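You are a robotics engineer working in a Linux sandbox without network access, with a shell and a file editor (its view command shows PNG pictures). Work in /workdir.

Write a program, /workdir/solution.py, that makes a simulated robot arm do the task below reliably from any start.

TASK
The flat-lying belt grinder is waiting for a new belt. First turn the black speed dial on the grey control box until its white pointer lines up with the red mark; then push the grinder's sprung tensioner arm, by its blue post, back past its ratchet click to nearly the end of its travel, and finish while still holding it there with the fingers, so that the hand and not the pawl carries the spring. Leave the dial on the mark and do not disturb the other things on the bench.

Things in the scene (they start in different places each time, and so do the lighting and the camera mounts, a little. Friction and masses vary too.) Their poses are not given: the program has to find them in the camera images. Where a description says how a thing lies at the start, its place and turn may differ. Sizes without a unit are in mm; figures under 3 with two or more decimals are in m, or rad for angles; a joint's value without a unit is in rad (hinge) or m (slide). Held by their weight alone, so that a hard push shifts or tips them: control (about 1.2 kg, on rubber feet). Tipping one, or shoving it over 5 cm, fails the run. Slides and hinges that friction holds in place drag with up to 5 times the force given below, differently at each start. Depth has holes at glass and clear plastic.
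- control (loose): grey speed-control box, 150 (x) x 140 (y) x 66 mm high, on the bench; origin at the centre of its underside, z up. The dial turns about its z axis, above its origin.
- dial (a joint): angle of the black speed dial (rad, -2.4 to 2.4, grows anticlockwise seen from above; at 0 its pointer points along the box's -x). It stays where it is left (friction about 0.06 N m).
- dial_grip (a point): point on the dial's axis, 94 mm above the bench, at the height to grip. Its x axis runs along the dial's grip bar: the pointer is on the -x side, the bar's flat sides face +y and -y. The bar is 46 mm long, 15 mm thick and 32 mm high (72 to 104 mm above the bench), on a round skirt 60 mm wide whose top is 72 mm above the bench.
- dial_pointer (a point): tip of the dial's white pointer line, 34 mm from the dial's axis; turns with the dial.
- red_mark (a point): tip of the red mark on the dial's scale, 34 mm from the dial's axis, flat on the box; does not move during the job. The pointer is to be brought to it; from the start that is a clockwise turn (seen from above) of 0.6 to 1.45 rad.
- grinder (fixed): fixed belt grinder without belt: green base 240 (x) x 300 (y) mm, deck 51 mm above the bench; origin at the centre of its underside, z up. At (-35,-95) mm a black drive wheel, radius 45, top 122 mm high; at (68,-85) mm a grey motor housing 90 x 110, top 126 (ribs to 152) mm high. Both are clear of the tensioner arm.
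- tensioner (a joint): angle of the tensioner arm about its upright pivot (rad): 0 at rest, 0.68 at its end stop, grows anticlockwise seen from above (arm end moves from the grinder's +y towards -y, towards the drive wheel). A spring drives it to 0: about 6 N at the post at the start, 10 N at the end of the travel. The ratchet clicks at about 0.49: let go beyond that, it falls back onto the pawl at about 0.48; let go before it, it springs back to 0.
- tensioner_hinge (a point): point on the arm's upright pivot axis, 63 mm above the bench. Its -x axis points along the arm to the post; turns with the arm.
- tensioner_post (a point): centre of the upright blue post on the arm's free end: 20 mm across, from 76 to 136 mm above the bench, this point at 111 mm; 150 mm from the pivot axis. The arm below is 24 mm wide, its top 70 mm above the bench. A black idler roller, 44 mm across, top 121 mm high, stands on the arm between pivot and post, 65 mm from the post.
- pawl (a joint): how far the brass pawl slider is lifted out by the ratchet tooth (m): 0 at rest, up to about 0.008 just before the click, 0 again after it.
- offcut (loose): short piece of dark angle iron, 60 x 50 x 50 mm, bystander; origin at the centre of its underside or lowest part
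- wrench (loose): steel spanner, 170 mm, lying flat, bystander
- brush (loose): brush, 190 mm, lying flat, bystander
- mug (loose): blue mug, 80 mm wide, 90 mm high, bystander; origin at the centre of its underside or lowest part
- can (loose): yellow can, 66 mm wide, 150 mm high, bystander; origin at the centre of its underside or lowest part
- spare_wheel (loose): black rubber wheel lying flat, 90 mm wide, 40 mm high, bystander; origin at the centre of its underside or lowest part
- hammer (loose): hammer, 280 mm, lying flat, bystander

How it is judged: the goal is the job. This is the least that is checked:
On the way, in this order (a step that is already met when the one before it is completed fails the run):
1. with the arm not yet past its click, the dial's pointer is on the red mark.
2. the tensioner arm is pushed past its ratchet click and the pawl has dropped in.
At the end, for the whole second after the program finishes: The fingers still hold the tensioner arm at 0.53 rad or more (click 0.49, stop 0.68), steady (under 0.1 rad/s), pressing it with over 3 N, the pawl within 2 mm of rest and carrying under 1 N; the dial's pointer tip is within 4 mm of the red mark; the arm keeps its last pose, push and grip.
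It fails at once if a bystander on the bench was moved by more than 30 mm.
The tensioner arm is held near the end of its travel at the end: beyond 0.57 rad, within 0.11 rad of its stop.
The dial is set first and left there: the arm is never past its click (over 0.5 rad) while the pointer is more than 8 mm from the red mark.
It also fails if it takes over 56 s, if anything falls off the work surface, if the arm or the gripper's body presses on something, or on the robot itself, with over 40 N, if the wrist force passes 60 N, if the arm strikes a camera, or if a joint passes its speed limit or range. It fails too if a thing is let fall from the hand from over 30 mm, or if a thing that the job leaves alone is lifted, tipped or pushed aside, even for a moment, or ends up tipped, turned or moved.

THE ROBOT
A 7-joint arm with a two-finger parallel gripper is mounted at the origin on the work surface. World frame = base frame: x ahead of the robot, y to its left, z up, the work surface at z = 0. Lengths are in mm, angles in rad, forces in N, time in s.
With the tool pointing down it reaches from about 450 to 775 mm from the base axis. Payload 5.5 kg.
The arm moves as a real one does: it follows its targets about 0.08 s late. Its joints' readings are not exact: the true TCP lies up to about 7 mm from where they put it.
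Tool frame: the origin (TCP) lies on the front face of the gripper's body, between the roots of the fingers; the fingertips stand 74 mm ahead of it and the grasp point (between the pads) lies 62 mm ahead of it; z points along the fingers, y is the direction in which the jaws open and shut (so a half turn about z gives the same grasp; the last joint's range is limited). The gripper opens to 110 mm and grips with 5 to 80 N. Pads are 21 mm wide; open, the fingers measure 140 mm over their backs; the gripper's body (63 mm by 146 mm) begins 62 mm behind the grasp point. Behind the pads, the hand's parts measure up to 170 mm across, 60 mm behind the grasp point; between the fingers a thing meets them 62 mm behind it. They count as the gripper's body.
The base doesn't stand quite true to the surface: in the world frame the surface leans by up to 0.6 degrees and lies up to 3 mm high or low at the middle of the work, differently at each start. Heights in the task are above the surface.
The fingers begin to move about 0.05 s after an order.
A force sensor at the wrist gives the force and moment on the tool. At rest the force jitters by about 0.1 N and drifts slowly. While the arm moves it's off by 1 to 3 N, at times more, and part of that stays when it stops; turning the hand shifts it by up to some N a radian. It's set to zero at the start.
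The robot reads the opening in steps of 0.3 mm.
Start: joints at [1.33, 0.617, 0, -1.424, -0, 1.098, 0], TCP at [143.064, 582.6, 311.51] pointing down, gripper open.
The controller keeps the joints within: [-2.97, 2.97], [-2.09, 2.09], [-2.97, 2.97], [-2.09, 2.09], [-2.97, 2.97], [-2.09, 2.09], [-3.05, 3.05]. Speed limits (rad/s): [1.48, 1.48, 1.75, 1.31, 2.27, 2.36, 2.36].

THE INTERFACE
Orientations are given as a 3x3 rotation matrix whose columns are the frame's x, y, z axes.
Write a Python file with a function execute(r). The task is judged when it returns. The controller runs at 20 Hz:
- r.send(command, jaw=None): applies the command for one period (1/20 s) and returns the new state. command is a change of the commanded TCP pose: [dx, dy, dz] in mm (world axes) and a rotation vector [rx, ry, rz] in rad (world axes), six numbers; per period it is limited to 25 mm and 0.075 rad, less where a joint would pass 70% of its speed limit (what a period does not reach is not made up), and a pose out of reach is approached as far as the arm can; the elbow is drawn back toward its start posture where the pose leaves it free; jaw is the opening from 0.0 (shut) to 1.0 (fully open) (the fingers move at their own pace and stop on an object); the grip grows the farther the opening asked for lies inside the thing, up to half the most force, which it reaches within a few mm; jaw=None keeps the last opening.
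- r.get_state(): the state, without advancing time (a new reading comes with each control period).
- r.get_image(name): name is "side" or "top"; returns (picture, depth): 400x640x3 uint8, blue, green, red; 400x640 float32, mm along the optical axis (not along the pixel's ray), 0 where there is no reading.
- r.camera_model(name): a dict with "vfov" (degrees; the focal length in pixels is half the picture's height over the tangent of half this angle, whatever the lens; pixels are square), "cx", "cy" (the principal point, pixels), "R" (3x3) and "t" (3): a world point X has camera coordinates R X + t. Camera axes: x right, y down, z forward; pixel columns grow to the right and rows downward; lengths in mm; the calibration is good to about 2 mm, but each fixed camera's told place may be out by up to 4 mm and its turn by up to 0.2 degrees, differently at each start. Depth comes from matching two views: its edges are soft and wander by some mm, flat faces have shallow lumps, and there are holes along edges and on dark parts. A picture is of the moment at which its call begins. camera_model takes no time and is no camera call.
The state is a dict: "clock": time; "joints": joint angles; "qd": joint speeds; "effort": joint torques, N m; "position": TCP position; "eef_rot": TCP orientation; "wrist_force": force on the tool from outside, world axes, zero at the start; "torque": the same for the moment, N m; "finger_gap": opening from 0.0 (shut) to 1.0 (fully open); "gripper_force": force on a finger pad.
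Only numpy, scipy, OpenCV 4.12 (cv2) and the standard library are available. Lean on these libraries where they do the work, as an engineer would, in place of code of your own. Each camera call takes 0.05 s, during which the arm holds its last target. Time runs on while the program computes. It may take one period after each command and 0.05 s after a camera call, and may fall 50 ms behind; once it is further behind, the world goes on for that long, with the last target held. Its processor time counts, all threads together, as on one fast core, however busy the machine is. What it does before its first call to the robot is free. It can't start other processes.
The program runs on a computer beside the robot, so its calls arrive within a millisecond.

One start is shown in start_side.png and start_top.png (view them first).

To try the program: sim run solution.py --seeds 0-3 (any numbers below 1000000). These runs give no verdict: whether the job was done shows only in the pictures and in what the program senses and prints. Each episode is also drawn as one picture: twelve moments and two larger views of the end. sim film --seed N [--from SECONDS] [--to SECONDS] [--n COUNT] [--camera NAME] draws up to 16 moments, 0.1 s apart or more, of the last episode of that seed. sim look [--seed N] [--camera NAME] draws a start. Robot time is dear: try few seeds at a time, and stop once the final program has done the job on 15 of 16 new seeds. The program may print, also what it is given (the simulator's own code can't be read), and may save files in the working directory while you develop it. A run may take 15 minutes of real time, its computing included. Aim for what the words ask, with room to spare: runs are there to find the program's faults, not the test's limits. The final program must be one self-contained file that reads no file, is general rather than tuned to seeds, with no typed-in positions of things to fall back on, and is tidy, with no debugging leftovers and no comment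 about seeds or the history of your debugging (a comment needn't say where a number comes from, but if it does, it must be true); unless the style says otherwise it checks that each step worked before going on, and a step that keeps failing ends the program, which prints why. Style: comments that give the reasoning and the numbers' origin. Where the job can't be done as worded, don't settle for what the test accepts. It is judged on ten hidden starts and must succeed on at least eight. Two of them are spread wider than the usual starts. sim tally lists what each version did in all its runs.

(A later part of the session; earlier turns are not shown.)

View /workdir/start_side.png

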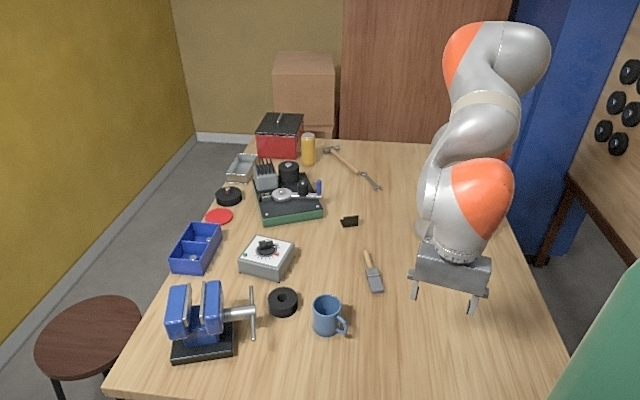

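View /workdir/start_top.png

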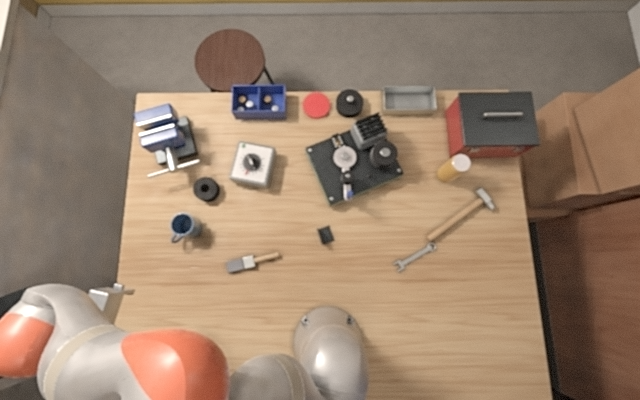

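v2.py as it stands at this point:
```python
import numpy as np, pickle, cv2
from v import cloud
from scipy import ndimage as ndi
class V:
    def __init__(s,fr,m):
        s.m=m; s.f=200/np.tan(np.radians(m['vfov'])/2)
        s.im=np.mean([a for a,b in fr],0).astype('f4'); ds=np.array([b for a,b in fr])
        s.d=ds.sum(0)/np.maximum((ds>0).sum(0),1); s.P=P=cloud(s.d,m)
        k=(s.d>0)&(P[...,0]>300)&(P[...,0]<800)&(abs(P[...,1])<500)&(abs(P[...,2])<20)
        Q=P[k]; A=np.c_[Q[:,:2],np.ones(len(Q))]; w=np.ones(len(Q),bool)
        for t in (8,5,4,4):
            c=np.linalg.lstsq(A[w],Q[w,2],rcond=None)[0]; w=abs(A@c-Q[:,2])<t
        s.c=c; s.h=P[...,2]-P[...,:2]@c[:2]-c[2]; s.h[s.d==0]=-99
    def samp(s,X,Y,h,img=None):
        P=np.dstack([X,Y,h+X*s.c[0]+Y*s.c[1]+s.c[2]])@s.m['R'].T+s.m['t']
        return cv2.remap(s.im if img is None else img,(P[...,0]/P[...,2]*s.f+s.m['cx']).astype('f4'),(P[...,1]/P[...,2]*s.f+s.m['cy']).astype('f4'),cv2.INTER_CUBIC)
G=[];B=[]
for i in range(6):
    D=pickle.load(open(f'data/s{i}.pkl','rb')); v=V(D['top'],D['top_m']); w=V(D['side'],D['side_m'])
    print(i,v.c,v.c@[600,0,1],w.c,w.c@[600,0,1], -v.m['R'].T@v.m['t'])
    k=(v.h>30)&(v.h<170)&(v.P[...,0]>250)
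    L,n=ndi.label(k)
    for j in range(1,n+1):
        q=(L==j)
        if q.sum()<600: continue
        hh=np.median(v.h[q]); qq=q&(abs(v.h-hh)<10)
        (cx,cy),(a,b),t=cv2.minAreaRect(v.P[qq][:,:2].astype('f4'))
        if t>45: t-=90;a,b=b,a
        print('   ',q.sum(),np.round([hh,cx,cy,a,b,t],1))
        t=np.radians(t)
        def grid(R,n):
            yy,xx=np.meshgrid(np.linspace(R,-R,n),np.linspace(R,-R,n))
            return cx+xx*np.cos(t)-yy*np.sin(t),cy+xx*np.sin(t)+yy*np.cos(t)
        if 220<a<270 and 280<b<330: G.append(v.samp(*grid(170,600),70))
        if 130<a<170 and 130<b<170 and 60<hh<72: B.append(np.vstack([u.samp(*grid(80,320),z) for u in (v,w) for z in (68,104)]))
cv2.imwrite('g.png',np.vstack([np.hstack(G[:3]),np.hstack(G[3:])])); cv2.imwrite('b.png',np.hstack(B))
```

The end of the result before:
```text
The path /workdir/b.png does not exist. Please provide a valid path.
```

```bash
cd /workdir; sed -i 's/qq=q&(abs(v.h-hh)<10)/qq=ndi.binary_opening(q\&(abs(v.h-hh)<10),np.ones((3,3)))\n        if qq.sum()<100: continue/; s/220<a<270/220<a<290/' v2.py; python3 v2.py | grep -E ' (5[234]|6[34])\.'
```

View /workdir/g.png

View /workdir/b.png

```text
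    5637 [ 54.1 519.9 249.8 236.2 293.1   6.6]
    1621 [ 64.2 568.  -66.7 150.4 135.9  -3.6]
    5322 [  52.8  592.4 -128.2  238.7  292.7    5. ]
    1642 [ 64.3 529.2 301.7 151.  138.5  -9. ]
    4266 [  63.7  821.8 1144.3  854.7   10.2    0. ]
    1529 [  63.8  620.4 -238.5  148.2  134.4  -44.3]
    5484 [ 54.  479.6 219.8 229.1 292.2  -7.7]
    1555 [ 64.1 622.6 116.5 146.4 138.   -4.2]
    5548 [  53.2  552.  -205.8  239.9  294.6  -14.3]
    5135 [ 54.  604.1 151.3 239.5 294.    3.2]
    1581 [  64.   592.2 -203.2  147.3  137.1    4.8]
    1604 [  64.   550.6 -274.   135.1  147.4   44.5]
    5423 [ 53.4 520.3 112.8 235.2 294.7   0.7]
[ WARN:0@1.083] global loadsave.cpp:1063 imwrite_ Unsupported depth image for selected encoder is fallbacked to CV_8U.
```

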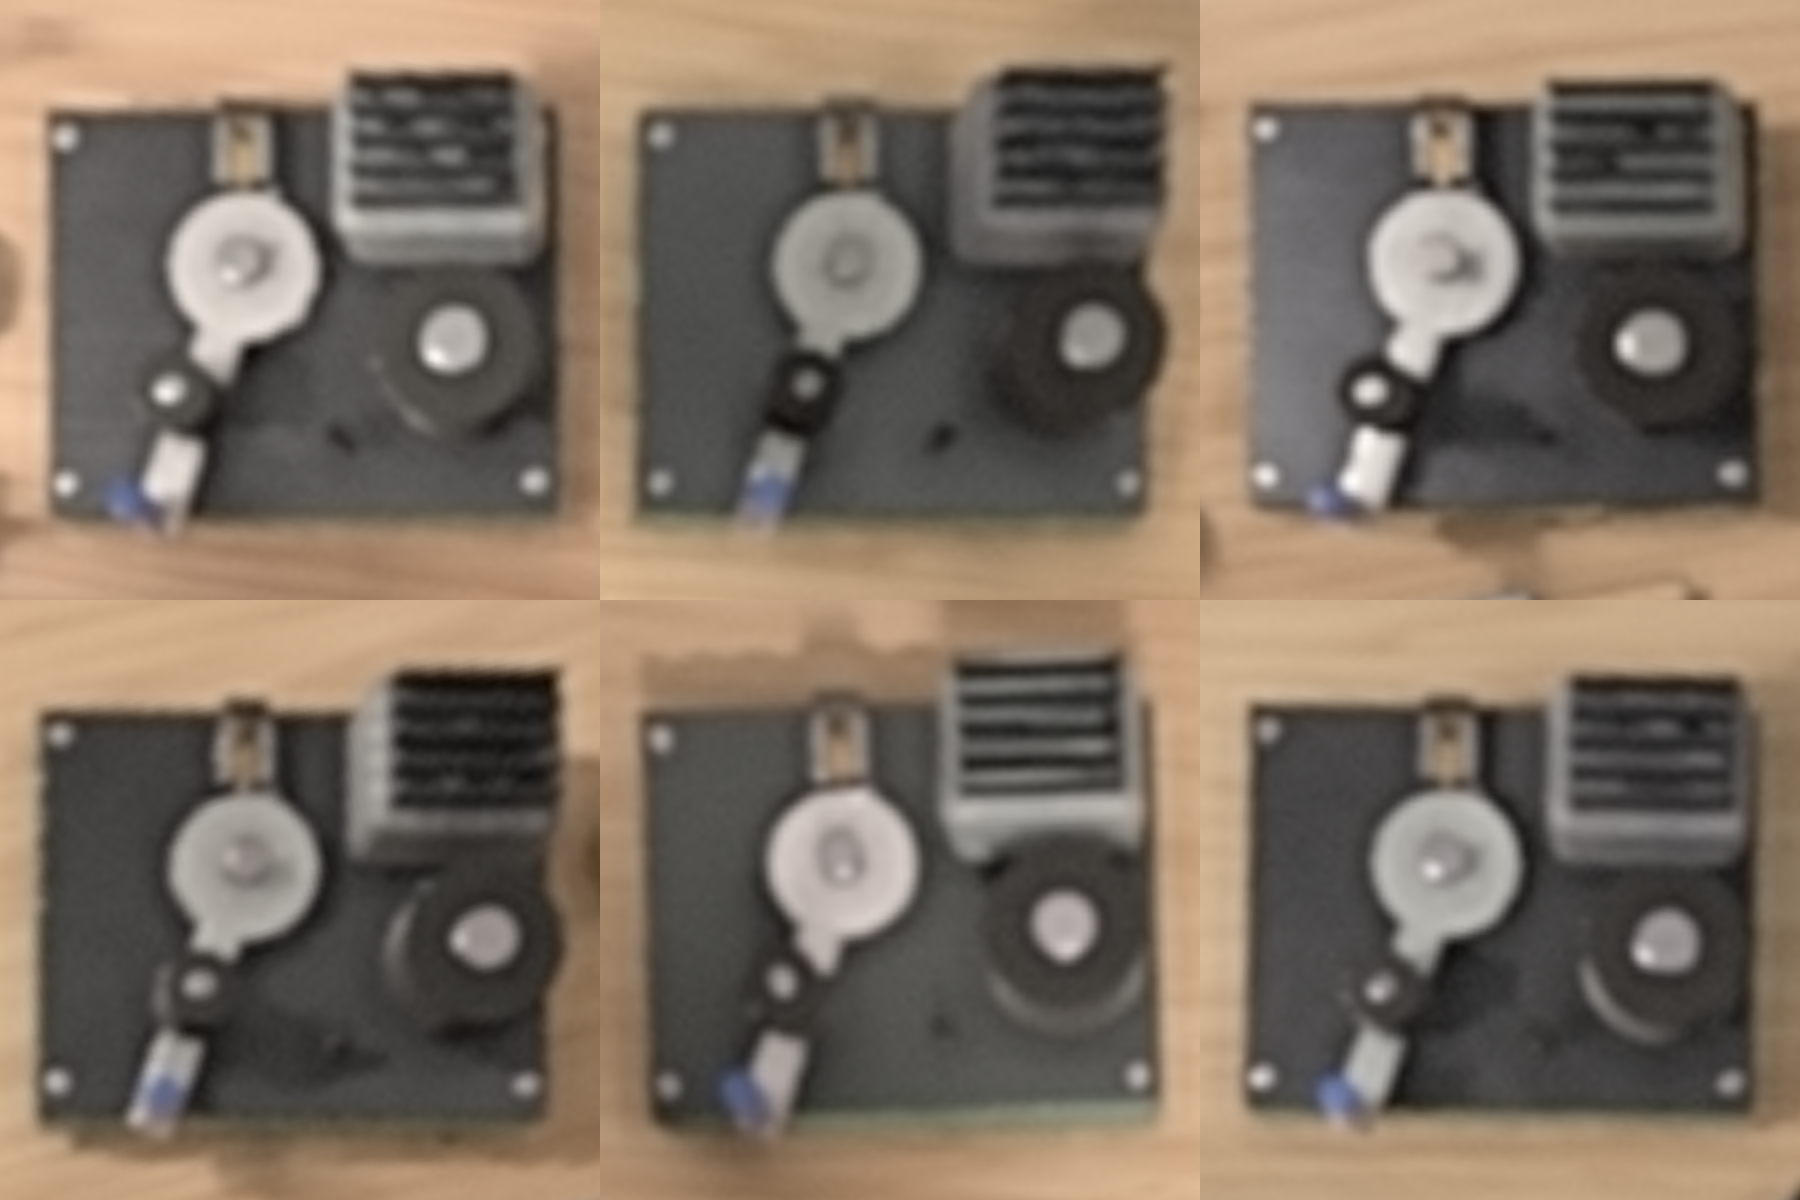

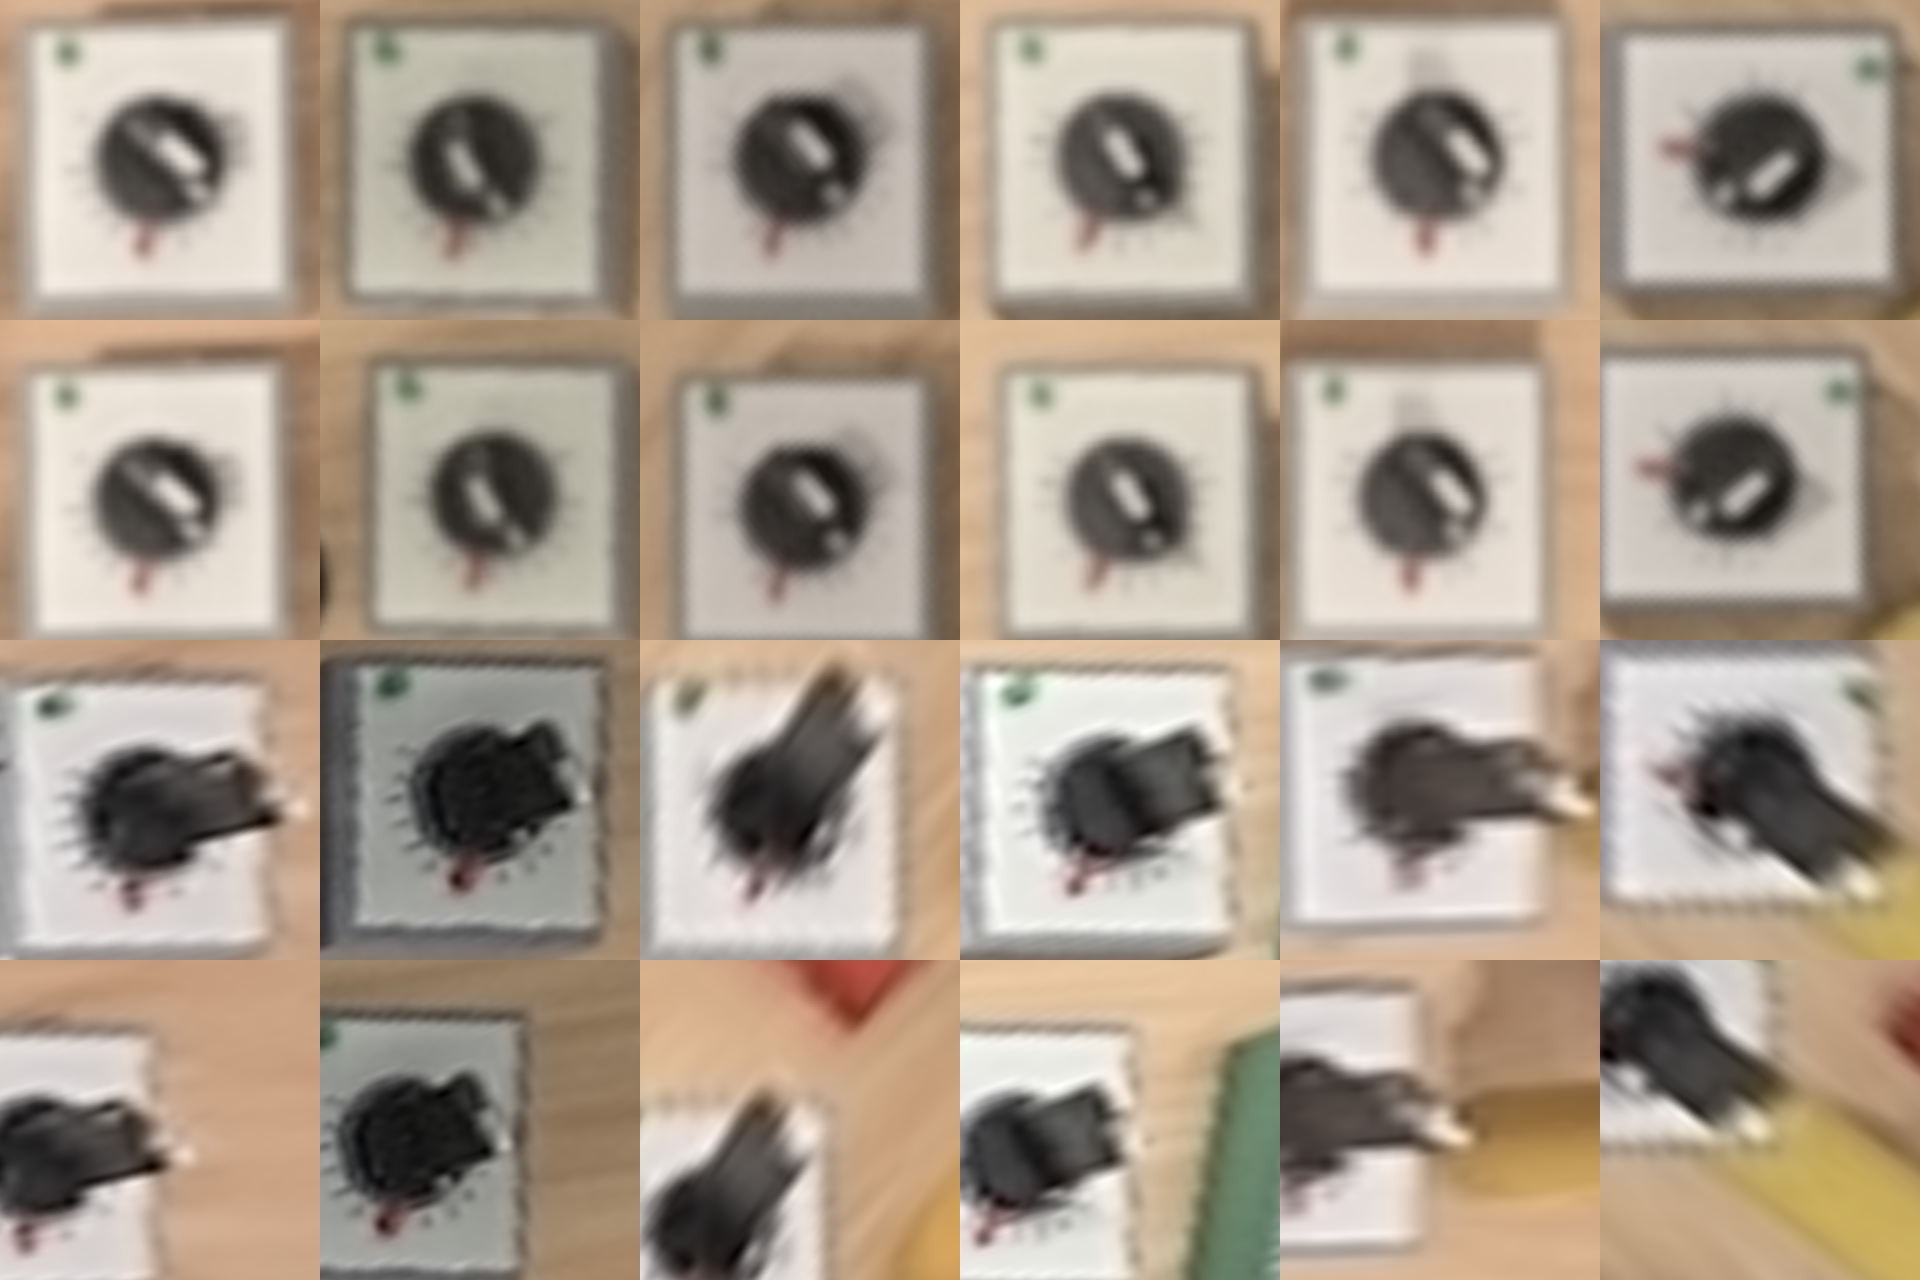

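```bash
cd /workdir; cat > solution.py <<'E'
"""Set the grinder's speed dial to its red mark, then push back and hold the tensioner.

The top camera gives directions well, but camera and joint errors together can put a
place out by over 10 mm. So directions come from the picture, and the hand finds the
exact place of the dial and of the post by touching them lightly before it grips.

Units: mm, rad, N, s. Sizes are from the task description unless a comment says otherwise.
"""
from typing import NamedTuple

import cv2
import numpy as np
from scipy import ndimage, optimize
from scipy.spatial.transform import Rotation

# Control box and dial (heights above the bench).
BOX_TOP = 66.0
SKIRT_TOP, SKIRT_RADIUS = 72.0, 30.0
BAR_TOP, BAR_LENGTH, BAR_THICKNESS = 104.0, 46.0, 15.0
DIAL_GRIP_HEIGHT = 97.0     # fingertips 13 mm over the skirt: room for the height error
DIAL_TOLERANCE = 0.06       # half of what is allowed (4 mm at 34 mm radius)

# Grinder and tensioner.
DECK_TOP, ARM_TOP, ROLLER_TOP, POST_TOP = 51.0, 70.0, 121.0, 136.0
HUB_RADIUS = 43.0           # bright ratchet disc on the pivot, measured in the top picture
ARM_LENGTH, ROLLER_DISTANCE, POST_WIDTH = 150.0, 85.0, 20.0
POST_GRIP_HEIGHT = 113.0    # whole pads on the post, the hand's body above the motor's ribs
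HOLD_ANGLE = 0.625          # midway between the least allowed (0.57) and the stop (0.68)

# Robot.
PERIOD = 0.05
JAW_RANGE = 110.0
GRASP_AHEAD = 62.0          # TCP to grasp point
WRIST_BEHIND = 272.0        # grasp point to wrist centre, estimated from the start pose
WRIST_MIN_RADIUS = 450.0    # inner limit of reach
TRAVEL_HEIGHT = 230.0       # grasp point; fingertips pass 66 mm over the motor's ribs
FEEL_CLEARANCE = 16.0       # per finger: 7 mm joints + 4 mm camera place + 4 mm camera turn
TOUCH_FORCE = 0.7           # seven times the force sensor's jitter at rest
BUMP_FORCE = 12.0           # above the sensor's error in motion, far below the 40 N limit


class StepFailed(Exception):
    """A step did not work; the message says why."""


def wrap(angle):
    return (angle + np.pi) % (2 * np.pi) - np.pi


def unit(angle):
    return np.stack([np.cos(angle), np.sin(angle)], axis=-1)


def bearing(vector):
    return np.arctan2(vector[1], vector[0])


def polar_grid(centre, angles, radii):
    """Points around a centre, indexed [angle, radius, xy]."""
    return centre + unit(angles)[:, None, :] * radii[None, :, None]


# ---------------------------------------------------------------- seeing

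FULL_TURN = np.radians(np.arange(0.0, 360.0, 0.5))


class TopView:
    """Averaged top pictures that can be read at any place and height over the bench."""

    def __init__(self, r, frames=6):
        model = r.camera_model("top")
        pictures, depths = map(np.float32, zip(*(r.get_image("top") for _ in range(frames))))
        self.colour = pictures.mean(0)
        self.grey = self.colour.mean(2)
        depth = depths.sum(0) / np.maximum((depths > 0).sum(0), 1)

        self.R, self.t = np.asarray(model["R"]), np.asarray(model["t"])
        self.principal = np.array([model["cx"], model["cy"]])
        self.focal = depth.shape[0] / 2 / np.tan(np.radians(model["vfov"]) / 2)
        rays = (np.dstack(np.indices(depth.shape)[::-1]) - self.principal) / self.focal
        points = (np.dstack([rays * depth[..., None], depth]) - self.t) @ self.R
        self.xy, z = points[..., :2], points[..., 2]

        # Fit the leaning bench within the arm's reach, dropping what stands out of it.
        near = (depth > 0) & (self.xy[..., 0] > 250) & (np.linalg.norm(self.xy, axis=2) < 850)
        terms, near_z = np.c_[self.xy[near], np.ones(near.sum())], z[near]
        self.plane = np.zeros(3)
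        for band in (20, 8, 5, 4):
            flat = np.abs(terms @ self.plane - near_z) < band
            self.plane = np.linalg.lstsq(terms[flat], near_z[flat], rcond=None)[0]
        self.height = np.float32(np.where(depth > 0, z - self.bench_z(self.xy), np.nan))

    def bench_z(self, xy):
        return xy @ self.plane[:2] + self.plane[2]

    def read(self, image, xy, height):
        """The image's values for a grid of places, all at one height over the bench."""
        seen = np.dstack([xy, self.bench_z(xy) + height]) @ self.R.T + self.t
        pixels = seen[..., :2] / seen[..., 2:] * self.focal + self.principal
        return cv2.remap(image, np.float32(pixels), None, cv2.INTER_LINEAR)

    def is_at(self, xy, height, band=8.0):
        """Where the depth shows a surface at this height."""
        return np.abs(self.read(self.height, xy, height) - height) < band

    def points_above(self, centre, radius, height):
        near = np.linalg.norm(self.xy - centre, axis=2) < radius
        return self.xy[near & (self.height > height)]


def find_disc(view, name, radius, top, floor, bright):
    """Centre of a bright or dark disc that stands on a flat floor of the opposite shade."""
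    cell = 3.0  # about one pixel
    grid = np.dstack(np.meshgrid(np.arange(200, 900, cell), np.arange(-650, 650, cell)))
    distance = np.hypot(*np.mgrid[-25:26, -25:26]) * cell

    def ring_mean(values, inner, outer):
        ring = np.float32((distance >= inner) & (distance <= outer))
        return cv2.filter2D(np.float32(values), -1, ring / ring.sum())

    # Roughly: both heights and the contrast must fit. Rings keep 2 pixels off the soft rim.
    sign = 1 if bright else -1
    inside, outside = (radius / 2, radius - 6), (radius + 8, radius + 30)
    shade = np.log(view.read(view.grey, grid, top) + 5)
    contrast = sign * (ring_mean(shade, *inside) - ring_mean(shade, *outside))
    raised = np.abs(view.read(view.height, grid, top) - (top + 15)) < 23  # disc, bar or cap
    shape = ring_mean(raised, *inside) * ring_mean(view.is_at(grid, floor), *outside)
    score = np.where(shape > 0.35, shape * contrast, 0)
    if score.max() < 0.1:
        raise StepFailed(f"the {name} is not in the top picture")
    centre = grid[np.unravel_index(score.argmax(), score.shape)]

    # Finely: a circle through the steepest change of shade along each ray. The robust
    # loss ignores rays spoilt by the pointer, the arm or a shadow.
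    angles, radii = FULL_TURN[::8], radius + np.arange(-9, 9, 0.25)
    for _ in range(2):
        rays = view.read(view.grey, polar_grid(centre, angles, radii), top - 2)
        slope = sign * ndimage.gaussian_filter1d(rays, 5, axis=1, order=1, mode="nearest")
        rim = centre + unit(angles) * radii[slope.argmin(1), None]
        fit = optimize.least_squares(lambda c: np.linalg.norm(rim - c[:2], axis=1) - c[2],
                                     [*centre, radius], loss="cauchy", f_scale=0.7)
        centre = fit.x[:2]
    if abs(fit.x[2] - radius) > 4 or np.mean(np.abs(fit.fun) < 2) < 0.5:
        raise StepFailed(f"the {name} does not show a round rim of the right size")
    return centre


class Dial(NamedTuple):
    centre: np.ndarray
    pointer: float  # bearings from the centre
    mark: float


def find_dial(view):
    centre = find_disc(view, "dial", SKIRT_RADIUS, SKIRT_TOP, BOX_TOP, bright=False)

    # The mark is the reddest part of the scale; the median removes the light's tint.
    scale = view.read(view.colour, polar_grid(centre, FULL_TURN, np.arange(35, 49)), BOX_TOP)
    blue, green, red = scale.mean(1).T
    redness = (red - (blue + green) / 2) / np.median(red)
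    redness -= np.median(redness)
    if redness.max() < 0.05:
        raise StepFailed("the red mark is not visible")
    mark = bearing(np.maximum(redness - redness.max() / 2, 0) @ unit(FULL_TURN))

    # The white line runs along the bar's top and on over the skirt. Only bearings where
    # the depth shows the bar count: elsewhere the white scale could be taken for it.
    on_bar = polar_grid(centre, FULL_TURN, np.arange(8, 20))
    on_skirt = polar_grid(centre, FULL_TURN, np.arange(24, 28))
    whiteness = (view.read(view.grey, on_bar, BAR_TOP).mean(1)
                 + view.read(view.grey, on_skirt, SKIRT_TOP).mean(1))
    bar = view.points_above(centre, SKIRT_RADIUS, BAR_TOP - 12)
    if len(bar) < 15:
        raise StepFailed("the dial's grip bar is not visible")
    along = np.linalg.eigh(np.cov(bar.T))[1][:, -1]
    candidates = np.abs(unit(FULL_TURN) @ along) > np.cos(0.4)
    whiteness = np.where(candidates, whiteness - whiteness[candidates].min(), 0)
    pointer = bearing(np.maximum(whiteness - 0.8 * whiteness.max(), 0) @ unit(FULL_TURN))
    return Dial(centre, pointer, mark)


class Tensioner(NamedTuple):
    post: np.ndarray
    direction: float  # bearing from the pivot to the post


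def find_tensioner(view):
    pivot = find_disc(view, "tensioner's hub", HUB_RADIUS, ARM_TOP, DECK_TOP, bright=True)

    # The arm lies where roller and post both stand at their distances from the pivot,
    # and the post is blue (the motor and the drive wheel are about as high).
    at_post = polar_grid(pivot, FULL_TURN, ARM_LENGTH + np.arange(-5, 6))
    at_roller = polar_grid(pivot, FULL_TURN, ROLLER_DISTANCE + np.arange(-12, 13))
    blue, _, red = view.read(view.colour, at_post, POST_TOP).mean(1).T
    score = (blue - red) / (blue + red + 10) * view.is_at(at_roller, ROLLER_TOP, 15).mean(1)
    rough = pivot + ARM_LENGTH * unit(FULL_TURN[score.argmax()])
    top = view.points_above(rough, POST_WIDTH, POST_TOP - 20)
    if score.max() < 0.05 or len(top) < 5:
        raise StepFailed("the tensioner's blue post is not visible")
    direction = bearing(top.mean(0) - pivot)
    return Tensioner(pivot + ARM_LENGTH * unit(direction), direction)
E
cat > off.py <<'E'
import pickle,time,glob,numpy as np,cv2,solution as S
class R:
    def __init__(s,D): s.D=D;s.i=0
    def camera_model(s,n): return s.D[n+'_m']
    def get_image(s,n): s.i+=1; return s.D[n][s.i%6]
T=[]
for f in sorted(glob.glob('data/s*.pkl')):
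    D=pickle.load(open(f,'rb'));t=time.process_time()
    v=S.TopView(R(D)); d=S.find_dial(v); a=S.find_tensioner(v)
    piv=a.post-150*S.unit(a.direction)
    rol=v.points_above(piv+85*S.unit(a.direction),32,108).mean(0)
    top=v.points_above(a.post,20,116)
    wh=v.points_above(piv+130*S.unit(a.direction+1.5),50,112).mean(0)
    an=a.direction+np.arange(-.2,.2,.002); g=v.read(v.grey,S.polar_grid(piv,an,np.arange(114,126)),70).mean(1); w=np.clip(g,*np.quantile([g.min(),g.max()],[.3,.6]));w-=w.min()
    print(f,d,a,round(time.process_time()-t,2),'\n   ',np.round([S.wrap(d.pointer-d.mark),S.wrap(S.bearing(rol-piv)-a.direction),(w@an)/w.sum()-a.direction,S.wrap(S.bearing(wh-piv)-a.direction),np.linalg.norm(top.mean(0)-piv),len(top)],3))
    def tile(c,Rr,h,segs):
        g=np.dstack(np.meshgrid(np.linspace(-Rr,Rr,320),np.linspace(-Rr,Rr,320)))+c
        im=v.read(v.colour,g,h).astype('u1')
        for p,q in segs: cv2.line(im,*[tuple(np.int32(np.round(((x-c)/Rr+1)*159.5))) for x in (p,q)],(0,255,0),1)
        return im
    sg=[(d.centre,d.centre+55*S.unit(x)) for x in (d.pointer,d.mark)]
    T.append(np.vstack([tile(d.centre,60,69,sg),tile(d.centre,60,104,sg[:1]),tile((piv+a.post)/2,120,70,[(piv,a.post)])]))
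cv2.imwrite('o.png',np.hstack(T))
E
python3 off.py
```

View /workdir/o.png

```text
data/s0.pkl Dial(centre=array([567.10136928, -66.63960398]), pointer=np.float64(-2.3454542516195738), mark=np.float64(2.8877849501294417)) Tensioner(post=array([388.2094122 , 313.66963394]), direction=np.float64(2.9430141936348884)) 0.22 
    [ 1.05000e+00  1.60000e-02 -2.30000e-02  1.46800e+00  1.49918e+02
  2.60000e+01]
data/s1.pkl Dial(centre=array([528.33071667, 303.84915982]), pointer=np.float64(-2.829351761298025), mark=np.float64(2.7007513153216665)) Tensioner(post=array([464.85170364, -58.44004013]), direction=np.float64(2.881981604068805)) 0.16 
    [ 7.53000e-01  1.60000e-02 -1.00000e-03  1.48300e+00  1.51161e+02
  2.20000e+01]
data/s2.pkl Dial(centre=array([ 619.37118473, -237.8899688 ]), pointer=np.float64(-3.1399970589063777), mark=np.float64(2.0120614579642453)) Tensioner(post=array([370.97369221, 315.10550302]), direction=np.float64(2.684274999260018)) 0.14 
    [ 1.13100e+00  4.90000e-02 -2.70000e-02  1.47700e+00  1.48868e+02
  2.50000e+01]
data/s3.pkl Dial(centre=array([622.43908292, 115.75220781]), pointer=np.float64(-2.6836063233231404), mark=np.float64(2.61647401337661)) Tensioner(post=array([453.18878183, -97.13904507]), direction=np.float64(2.5535319266609164)) 0.14 
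    [ 9.83000e-01  6.00000e-03 -2.30000e-02  1.46900e+00  1.51422e+02
  2.40000e+01]
data/s4.pkl Dial(centre=array([ 592.39069549, -201.63835604]), pointer=np.float64(-2.2876123602545144), mark=np.float64(3.0999827774608493)) Tensioner(post=array([478.27039899, 222.16894764]), direction=np.float64(2.8918608295626984)) 0.15 
    [ 8.96000e-01  5.80000e-02 -4.00000e-03  1.48100e+00  1.49029e+02
  2.40000e+01]
data/s5.pkl Dial(centre=array([ 549.74454302, -272.80305488]), pointer=np.float64(3.1376301295820808), mark=np.float64(2.1998850245369566)) Tensioner(post=array([398.24318275, 190.4826487 ]), direction=np.float64(2.823364511142237)) 0.15 
    [ 9.38000e-01  1.40000e-02 -2.70000e-02  1.46600e+00  1.48352e+02
  2.70000e+01]
```

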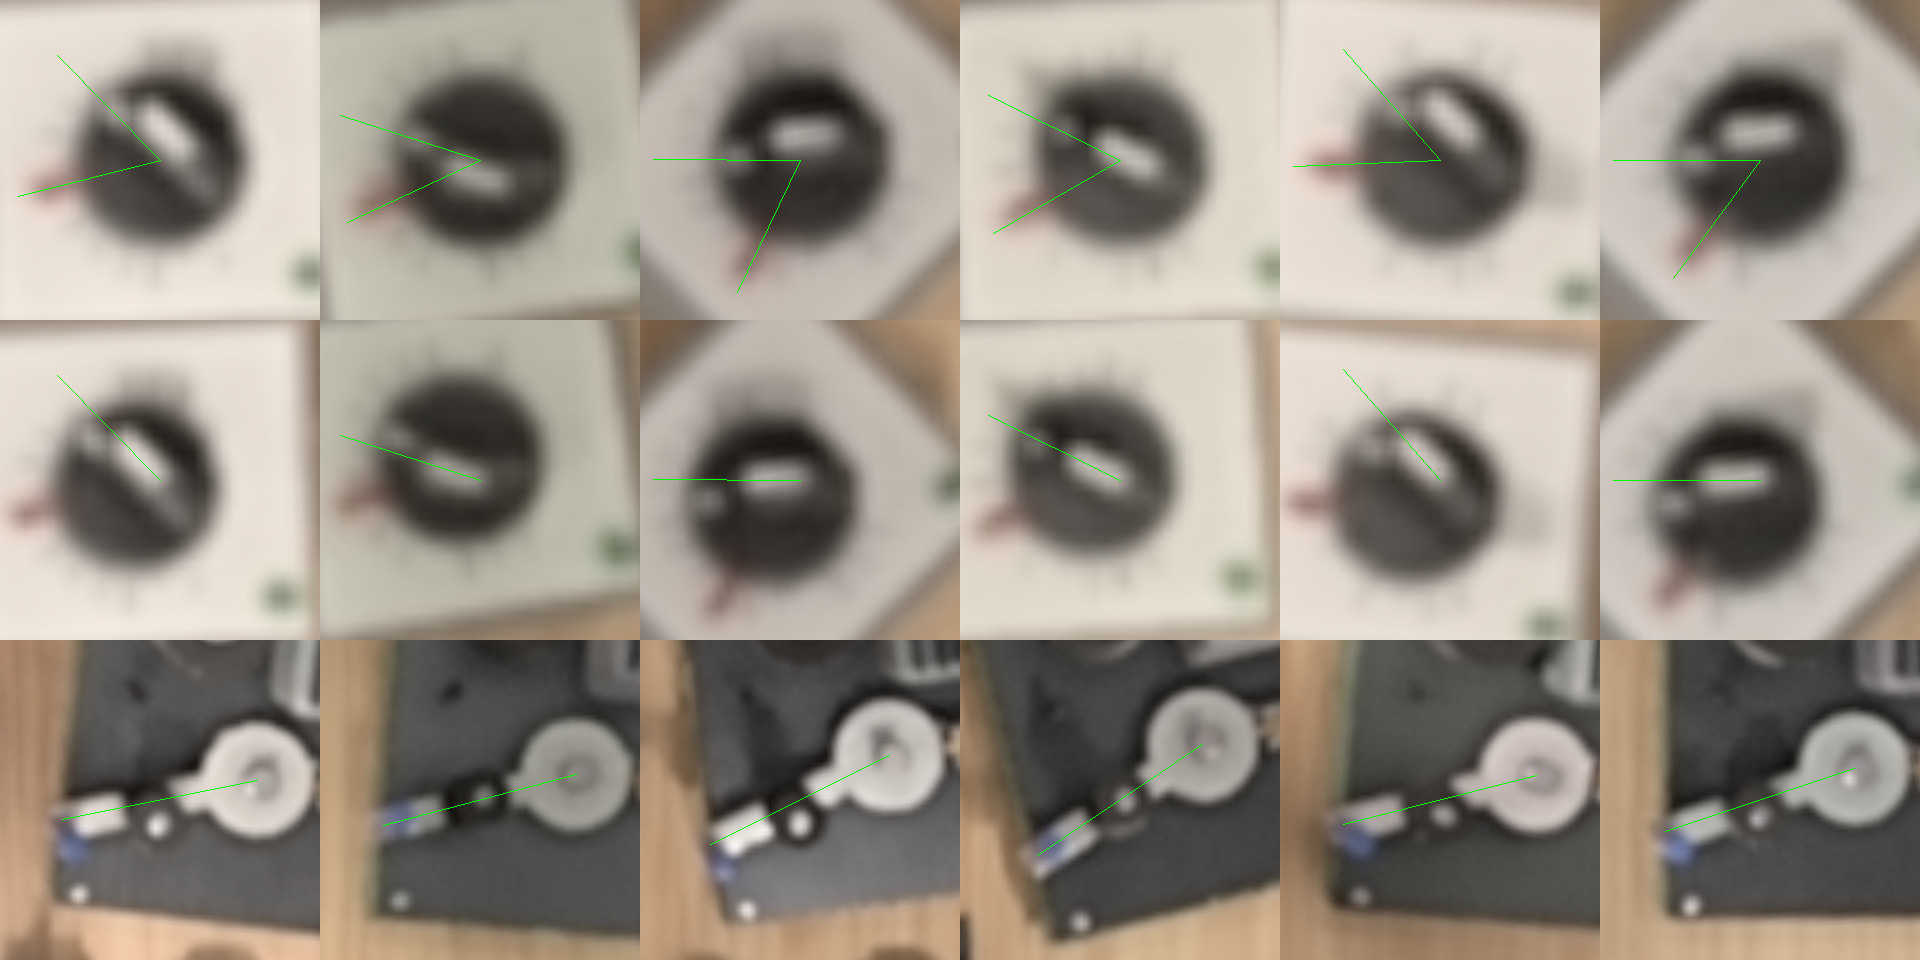

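```bash
cd /workdir; grep -c "class Hand" solution.py; python3 - <<'E'
s=open('solution.py').read()
s=s[:s.index("    direction = bearing(top.mean(0) - pivot)")]
s+='''
    # Depth edges wander by some mm, so the exact bearing is taken from the picture: the
    # middle of the bright piece of arm between roller and post.
    angles = bearing(top.mean(0) - pivot) + np.arange(-0.2, 0.2, 0.002)
    strip = view.read(view.grey, polar_grid(pivot, angles, np.arange(112, 122)), ARM_TOP).mean(1)
    weights = np.clip((strip - strip.min()) / np.ptp(strip) - 0.3, 0, 0.3)
    direction = np.average(angles, weights=weights)
    return Tensioner(pivot + ARM_LENGTH * unit(direction), direction)


# ---------------------------------------------------------------- moving

class Pose(NamedTuple):
    """The grasp point and the hand's attitude. The jaws always open horizontally."""
    xy: np.ndarray
    z: float
    yaw: float          # bearing of the tool's x axis, not wrapped
    tilt: float = 0.0   # about the jaw axis; positive swings the fingertips towards yaw

    def jaw_axis(self):
        return unit(self.yaw - np.pi / 2)

    def tcp(self):
        rotation = Rotation.from_euler("ZXY", [self.yaw, np.pi, self.tilt])
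        return np.r_[self.xy, self.z] - rotation.apply([0, 0, GRASP_AHEAD]), rotation


def ease(duration):
    """Fractions up to 1, one a period, with a smooth start and stop (peak 1.57 x mean)."""
    steps = max(int(np.ceil(duration / PERIOD)), 1)
    return (1 - np.cos(np.pi * np.arange(1, steps + 1) / steps)) / 2


def comfortable_yaw(yaw, xy):
    """The same grasp, give or take half turns, with the last joint nearest mid-range."""
    neutral = bearing(xy) + np.pi
    return neutral + wrap(2 * (yaw - neutral)) / 2


def tilt_for_reach(xy, yaw):
    """Least tilt that keeps the wrist outside the inner limit of reach."""
    for tilt in sorted(np.linspace(-0.6, 0.6, 61), key=abs):
        if np.linalg.norm(xy - WRIST_BEHIND * np.sin(tilt) * unit(yaw)) >= WRIST_MIN_RADIUS:
            return tilt
    raise StepFailed("the work is too near the robot's base")


class Hand:
    """Keeps the commanded pose and turns poses into the controller's increments."""

    def __init__(self, r):
        self.r = r
        self.state = r.get_state()
        self.pose = self.measured()

    def measured(self):
        rotation = np.asarray(self.state["eef_rot"])
        point = self.state["position"] + GRASP_AHEAD * rotation[:, 2]
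        neutral = bearing(point) + np.pi
        yaw = neutral + wrap(bearing(rotation[:, 1]) + np.pi / 2 - neutral)
        return Pose(point[:2], point[2], yaw, np.arcsin(rotation[:2, 2] @ unit(yaw)))

    @property
    def force(self):
        return np.array(self.state["wrist_force"])

    @property
    def gap(self):
        return self.state["finger_gap"] * JAW_RANGE

    def step(self, pose, gap=None):
        (old_place, old_turn), (place, turn) = self.pose.tcp(), pose.tcp()
        command = np.r_[place - old_place, (turn * old_turn.inv()).as_rotvec()]
        self.state = self.r.send(command, None if gap is None else gap / JAW_RANGE)
        self.pose = pose

    def rest(self, duration, gap=None):
        """Hold still; returns the mean wrist force meanwhile."""
        forces = []
        for _ in range(round(duration / PERIOD)):
            self.step(self.pose, gap)
            forces.append(self.force)
        return np.mean(forces, axis=0)

    def move(self, goal, gap=None, speed=250.0, guarded=False):
        """Go to a pose, swinging round the base so that the path stays within reach."""
        def polar(pose):
            return np.array([np.linalg.norm(pose.xy), bearing(pose.xy), *pose[1:]])

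        start, change = polar(self.pose), polar(goal) - polar(self.pose)
        _, swing, rise, turn, tilt = change
        # The mean rates (rad/s) keep the peaks under the controller's 70% of the joint limits.
        duration = max(np.linalg.norm([*(goal.xy - self.pose.xy), rise]) / speed, 0.3,
                       abs(swing) / 0.58, abs(turn) / 0.9, abs(turn - swing) / 0.9, abs(tilt) / 0.4)
        unloaded = self.force
        for fraction in ease(duration):
            radius, azimuth, *others = start + fraction * change
            self.step(Pose(radius * unit(azimuth), *others), gap)
            if guarded and np.linalg.norm(self.force - unloaded) > BUMP_FORCE:
                self.step(self.pose._replace(z=self.measured().z + 3))
                raise StepFailed("the fingers met something on the way down")
        self.rest(0.25)  # three times the arm's lag
        now = self.measured()
        miss = np.linalg.norm([*(now.xy - goal.xy), now.z - goal.z])
        if miss > 3 or abs(wrap(now.yaw - goal.yaw)) > 0.03:
            self.pose = now  # the controller drops what it could not reach
            raise StepFailed(f"the arm did not reach its pose ({miss:.0f} mm off)")

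    def rise(self):
        self.move(self.pose._replace(z=TRAVEL_HEIGHT), speed=150.0)

    def lower_around(self, pose, width):
        """Bring the open fingers down on either side of a thing of this width."""
        self.move(pose._replace(z=TRAVEL_HEIGHT), gap=width + 2 * FEEL_CLEARANCE)
        self.move(pose._replace(z=pose.z + 50), speed=150.0)
        self.move(pose, speed=40.0, guarded=True)

    def open_to(self, gap):
        for _ in range(40):
            self.step(self.pose, gap)
            if abs(self.gap - gap) < 1:
                return
        raise StepFailed("the fingers did not reach their opening")

    def feel(self, width):
        """Offset along the jaw axis of the thing between the fingers, found by one touch.

        Only the fingers move, so the force sensor is at its best. The force tells which
        finger touched, and the opening at that moment tells how far off the thing is.
        """
        opening = width + 2 * FEEL_CLEARANCE
        self.open_to(opening)
        unloaded = self.rest(0.2)
        for gap in np.arange(opening, width - 4, -0.7):  # 0.35 mm a finger and period
            self.step(self.pose, gap)
            push = (self.force - unloaded)[:2] @ self.pose.jaw_axis()
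            pinched = self.gap < width + 2 and self.state["gripper_force"] > 2
            if abs(push) > TOUCH_FORCE or pinched:
                offset = np.sign(push) * max(self.gap - width, 0) / 2
                self.open_to(opening)
                return offset
        self.open_to(opening)
        raise StepFailed("the fingers felt nothing between them")

    def centre_on(self, first, first_width, grasp, width):
        """Touch a thing from two directions, then take the grasp pose at its true centre."""
        self.lower_around(first, first_width)
        first_offset = self.feel(first_width)
        grasp = grasp._replace(xy=first.xy + first_offset * first.jaw_axis())
        self.move(grasp)
        # What error is left lies at right angles to the first jaw axis.
        shift = np.linalg.solve([first.jaw_axis(), grasp.jaw_axis()], [0, self.feel(width)])
        self.move(grasp._replace(xy=grasp.xy + shift))

    def grip(self, width):
        """Close gently on a centred thing and check that it is held."""
        self.open_to(width + 6)
        for gap in np.arange(width + 5, width - 9, -1.0):
            self.step(self.pose, gap)
        self.rest(0.2)
        self.check_grip(width)

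    def check_grip(self, width):
        if abs(self.gap - width) > 3 or self.state["gripper_force"] < 5:
            raise StepFailed(f"no proper grip: opening {self.gap:.1f} mm, expected {width:.0f}")

    def let_go(self):
        self.open_to(min(self.gap + 20, JAW_RANGE))
        self.rise()


def give_way(force):
    """One period's shift that eases a side load; 3 N is the sensor's error in motion."""
    size = np.linalg.norm(force)
    return force / max(size, 1e-6) * np.clip(0.03 * (size - 3), 0, 0.3)


# ---------------------------------------------------------------- the job

def turn_dial(hand, view, dial):
    """Grip the bar and turn it to the mark.

    The flat pads square the bar to the hand, so the result depends on the mark's bearing
    alone and not on how well the pointer was seen.
    """
    # The first touch is on the bar's ends, a quarter turn clockwise from the grasp. The
    # turn to the mark stays in that same quarter, which is centred in the wrist's range.
    yaw = comfortable_yaw(dial.pointer - np.pi / 4, dial.centre) + np.pi / 4
    grasp = Pose(dial.centre, view.bench_z(dial.centre) + DIAL_GRIP_HEIGHT, yaw)
    hand.centre_on(grasp._replace(yaw=yaw - np.pi / 2), BAR_LENGTH, grasp, BAR_THICKNESS)
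    unloaded = hand.rest(0.1)
    hand.grip(BAR_THICKNESS)

    turn = wrap(dial.mark - dial.pointer)
    for fraction in ease(0.5 + abs(turn) / 0.7):
        xy = hand.pose.xy + give_way((hand.force - unloaded)[:2])
        hand.step(hand.pose._replace(xy=xy, yaw=yaw + fraction * turn))
    hand.rest(0.3)
    hand.check_grip(BAR_THICKNESS)
    hand.let_go()


def set_dial(r, hand, view, post):
    """Turn the dial until the camera sees the pointer on the mark."""
    dial = find_dial(view)
    for _ in range(2):  # a third try would not leave time for the tensioner
        try:
            turn_dial(hand, view, dial)
        except StepFailed as failure:
            print(f"Dial: {failure}.")
            hand.let_go()

        # Swinging 0.65 rad (over 300 mm) towards the grinder clears the camera's view.
        azimuth = bearing(dial.centre)
        swing = np.copysign(0.65, bearing(post) - azimuth)
        aside = (WRIST_MIN_RADIUS + 50) * unit(azimuth + swing)
        hand.move(Pose(aside, TRAVEL_HEIGHT, hand.pose.yaw + swing))
        dial = find_dial(TopView(r))
        error = wrap(dial.pointer - dial.mark)
        print(f"Dial: pointer {error:+.3f} rad from the mark.")
        if abs(error) < DIAL_TOLERANCE:
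            return
    raise StepFailed("the dial could not be set, so the tensioner is left alone")


def grip_post(hand, view, arm):
    """Grip the post with the jaws along its path, so that a pad, not friction, pushes it."""
    yaw = comfortable_yaw(arm.direction + HOLD_ANGLE / 2, arm.post) - HOLD_ANGLE / 2
    end = arm.post + ARM_LENGTH * (unit(arm.direction + HOLD_ANGLE) - unit(arm.direction))
    # One tilt serves the whole push, so that the post does not twist between the pads.
    tilt = max(tilt_for_reach(arm.post, yaw), tilt_for_reach(end, yaw + HOLD_ANGLE), key=abs)
    grasp = Pose(arm.post, view.bench_z(arm.post) + POST_GRIP_HEIGHT, yaw, tilt)
    # The first touch is at 45 degrees: at 90 a finger would be too near the roller.
    first_yaw = yaw + np.pi / 4
    first = grasp._replace(yaw=first_yaw, tilt=tilt_for_reach(arm.post, first_yaw))
    hand.centre_on(first, POST_WIDTH, grasp, POST_WIDTH)
    unloaded = hand.rest(0.2)
    hand.grip(POST_WIDTH)
    return unloaded


def hold_tensioner(hand, view, arm):
    """Swing the arm through its click to HOLD_ANGLE and stay there."""
    for _ in range(2):
        try:
            unloaded = grip_post(hand, view, arm)
            break
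        except StepFailed as failure:
            print(f"Tensioner: {failure}.")
            hand.let_go()
    else:
        raise StepFailed("the post could not be gripped")

    # The arc starts from the post as felt, so camera and joint offsets drop out. The hand
    # turns with the arm and gives way along it, where the pivot does not.
    start, radius = hand.pose, ARM_LENGTH
    pivot = start.xy - ARM_LENGTH * unit(arm.direction)
    for angle in HOLD_ANGLE * ease(4.0):
        load = hand.force - unloaded
        if np.linalg.norm(load) > 40:  # four times the spring, two thirds of the wrist's limit
            hand.step(hand.measured())
            raise StepFailed(f"the tensioner jammed at {angle:.2f} rad")
        outward = unit(arm.direction + angle)
        radius += give_way(load[:2] @ outward)
        hand.step(Pose(pivot + radius * outward, hand.pose.z + give_way(load[2]),
                       start.yaw + angle, start.tilt))

    # If the pawl or the stop bore on the arm, the wrist would not feel the spring's 10 N.
    hand.rest(0.5)
    spring = (hand.rest(0.5) - unloaded)[:2] @ unit(arm.direction + HOLD_ANGLE - np.pi / 2)
    reached = wrap(bearing(hand.measured().xy - pivot) - arm.direction)
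    hand.check_grip(POST_WIDTH)
    print(f"Tensioner: held at {reached:.3f} rad against {spring:.1f} N.")
    if abs(reached - HOLD_ANGLE) > 0.03 or not 4 < spring < 20:
        raise StepFailed("the hand does not carry the spring near the end of the travel")


def execute(r):
    hand = Hand(r)
    try:
        view = TopView(r)
        arm = find_tensioner(view)
        set_dial(r, hand, view, arm.post)
        hold_tensioner(hand, view, arm)
    except StepFailed as failure:
        print(f"Stopped: {failure}.")
'''
open('solution.py','w').write(s)
E
cat > tail.py <<'E'

import pickle
_ex=execute
_feel=Hand.feel
def _f(s,w):
    o=_feel(s,w); print('  t %.1f feel %d: %.1f tilt %.2f'%(s.state['clock'],w,o,s.pose.tilt), s.pose.xy.round()); return o
Hand.feel=_f
_cg=Hand.check_grip
def _c(s,w):
    print('  t %.1f gap %.1f grip %.1f'%(s.state['clock'],s.gap,s.state['gripper_force']),s.force.round(1)); _cg(s,w)
Hand.check_grip=_c
_fd=find_dial
def find_dial(v):
    d=_fd(v); print('  dial',d.centre.round(1),round(d.pointer,3),round(d.mark,3)); return d
class W:
    def __init__(s,r): s.r=r; s.log=[]; s.im=[]
    def __getattr__(s,n): return getattr(s.r,n)
    def send(s,c,j=None):
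        st=s.r.send(c,j); s.log.append((c,j,st)); return st
    def get_image(s,n):
        x=s.r.get_image(n); s.im.append(x); return x
def execute(r):
    w=W(r); _ex(w); m=r.camera_model('top'); tag='%d'%(abs(m['t'][0])*1000)
    print('  end %.1f tag'%r.get_state()['clock'],tag)
    for _ in range(14): w.send(np.zeros(6))
    end={n:[r.get_image(n) for _ in range(3)] for n in ('side','top')}
    pickle.dump(dict(log=w.log,im=w.im,top_m=m,side_m=r.camera_model('side'),end=end),open('/workdir/data/r%s.pkl'%tag,'wb'))
E
cat solution.py tail.py > dev.py; sim run dev.py --seeds 1-2; python3 -c "import matplotlib"
```

```text
0
seed 1: ran (38.26 s, 0.26 s of it while the program computed)
  peaks (forces smoothed over 0.04 s; joint_speed as a share of its limit): {'wrist_N': 6.42, 'joint_speed': 0.51}
  printed:
      dial [528.3 303.8] -2.829 2.701
      t 8.1 feel 46: 5.0 tilt 0.00 [528. 304.]
      t 11.7 feel 15: -10.2 tilt 0.00 [533. 305.]
      t 13.5 gap 14.9 grip 39.7 [-5.  -1.3  1.1]
      t 15.4 gap 14.9 grip 39.8 [-6.4  1.9  5.4]
      dial [528.3 303.8] 2.639 2.701
    Dial: pointer -0.062 rad from the mark.
      t 25.1 feel 46: -11.3 tilt 0.00 [528. 304.]
      t 29.8 feel 15: 3.6 tilt 0.00 [538. 298.]
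      t 31.6 gap 15.4 grip 38.4 [ 3.3  9.4 -0.8]
      t 32.5 gap 14.9 grip 39.6 [ 4.7  8.  -0.8]
      dial [528.3 303.9] 2.635 2.703
    Dial: pointer -0.068 rad from the mark.
    Stopped: the dial could not be set, so the tensioner is left alone.
      end 36.0 tag 52359
seed 2: stopped at 56.00 s: out of time (56.0 s, 0.26 s of it while the program computed)
  peaks (forces smoothed over 0.04 s; joint_speed as a share of its limit): {'wrist_N': 25.57, 'joint_speed': 0.57}
  printed:
      dial [ 619.4 -237.9] -3.14 2.012
      t 9.4 feel 46: -1.8 tilt 0.00 [ 619. -238.]
      t 13.4 feel 15: -7.8 tilt 0.00 [ 618. -238.]
      t 15.2 gap 14.9 grip 39.1 [-2.1  1.4  1. ]
      t 17.7 gap 14.9 grip 39.2 [-2.2  0.8  5.2]
      dial [ 619.8 -238.2] 1.947 2.018
    Dial: pointer -0.070 rad from the mark.
      t 27.7 feel 46: -5.7 tilt 0.00 [ 620. -238.]
      t 32.1 feel 15: 5.0 tilt 0.00 [ 622. -243.]
      t 33.9 gap 14.9 grip 39.2 [ 0.9  1.2 -0.1]
      t 34.9 gap 14.9 grip 39.4 [ 1.8  1.2 -0.7]
      dial [ 619.8 -238.2] 1.986 2.016
    Dial: pointer -0.030 rad from the mark.
      t 46.7 feel 20: -2.5 tilt 0.00 [373. 319.]
      t 50.5 feel 20: -1.9 tilt 0.12 [374. 316.]
      t 52.4 gap 19.6 grip 40.0 [-3.1 -1.8  0.2]
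seed 1 drawn, picture: /workdir/pics/film_8_1.png
seed 2 drawn, picture: /workdir/pics/film_8_2.png
2 run
Traceback (most recent call last):
  File "<string>", line 1, in <module>
    import matplotlib
ModuleNotFoundError: No module named 'matplotlib'
```

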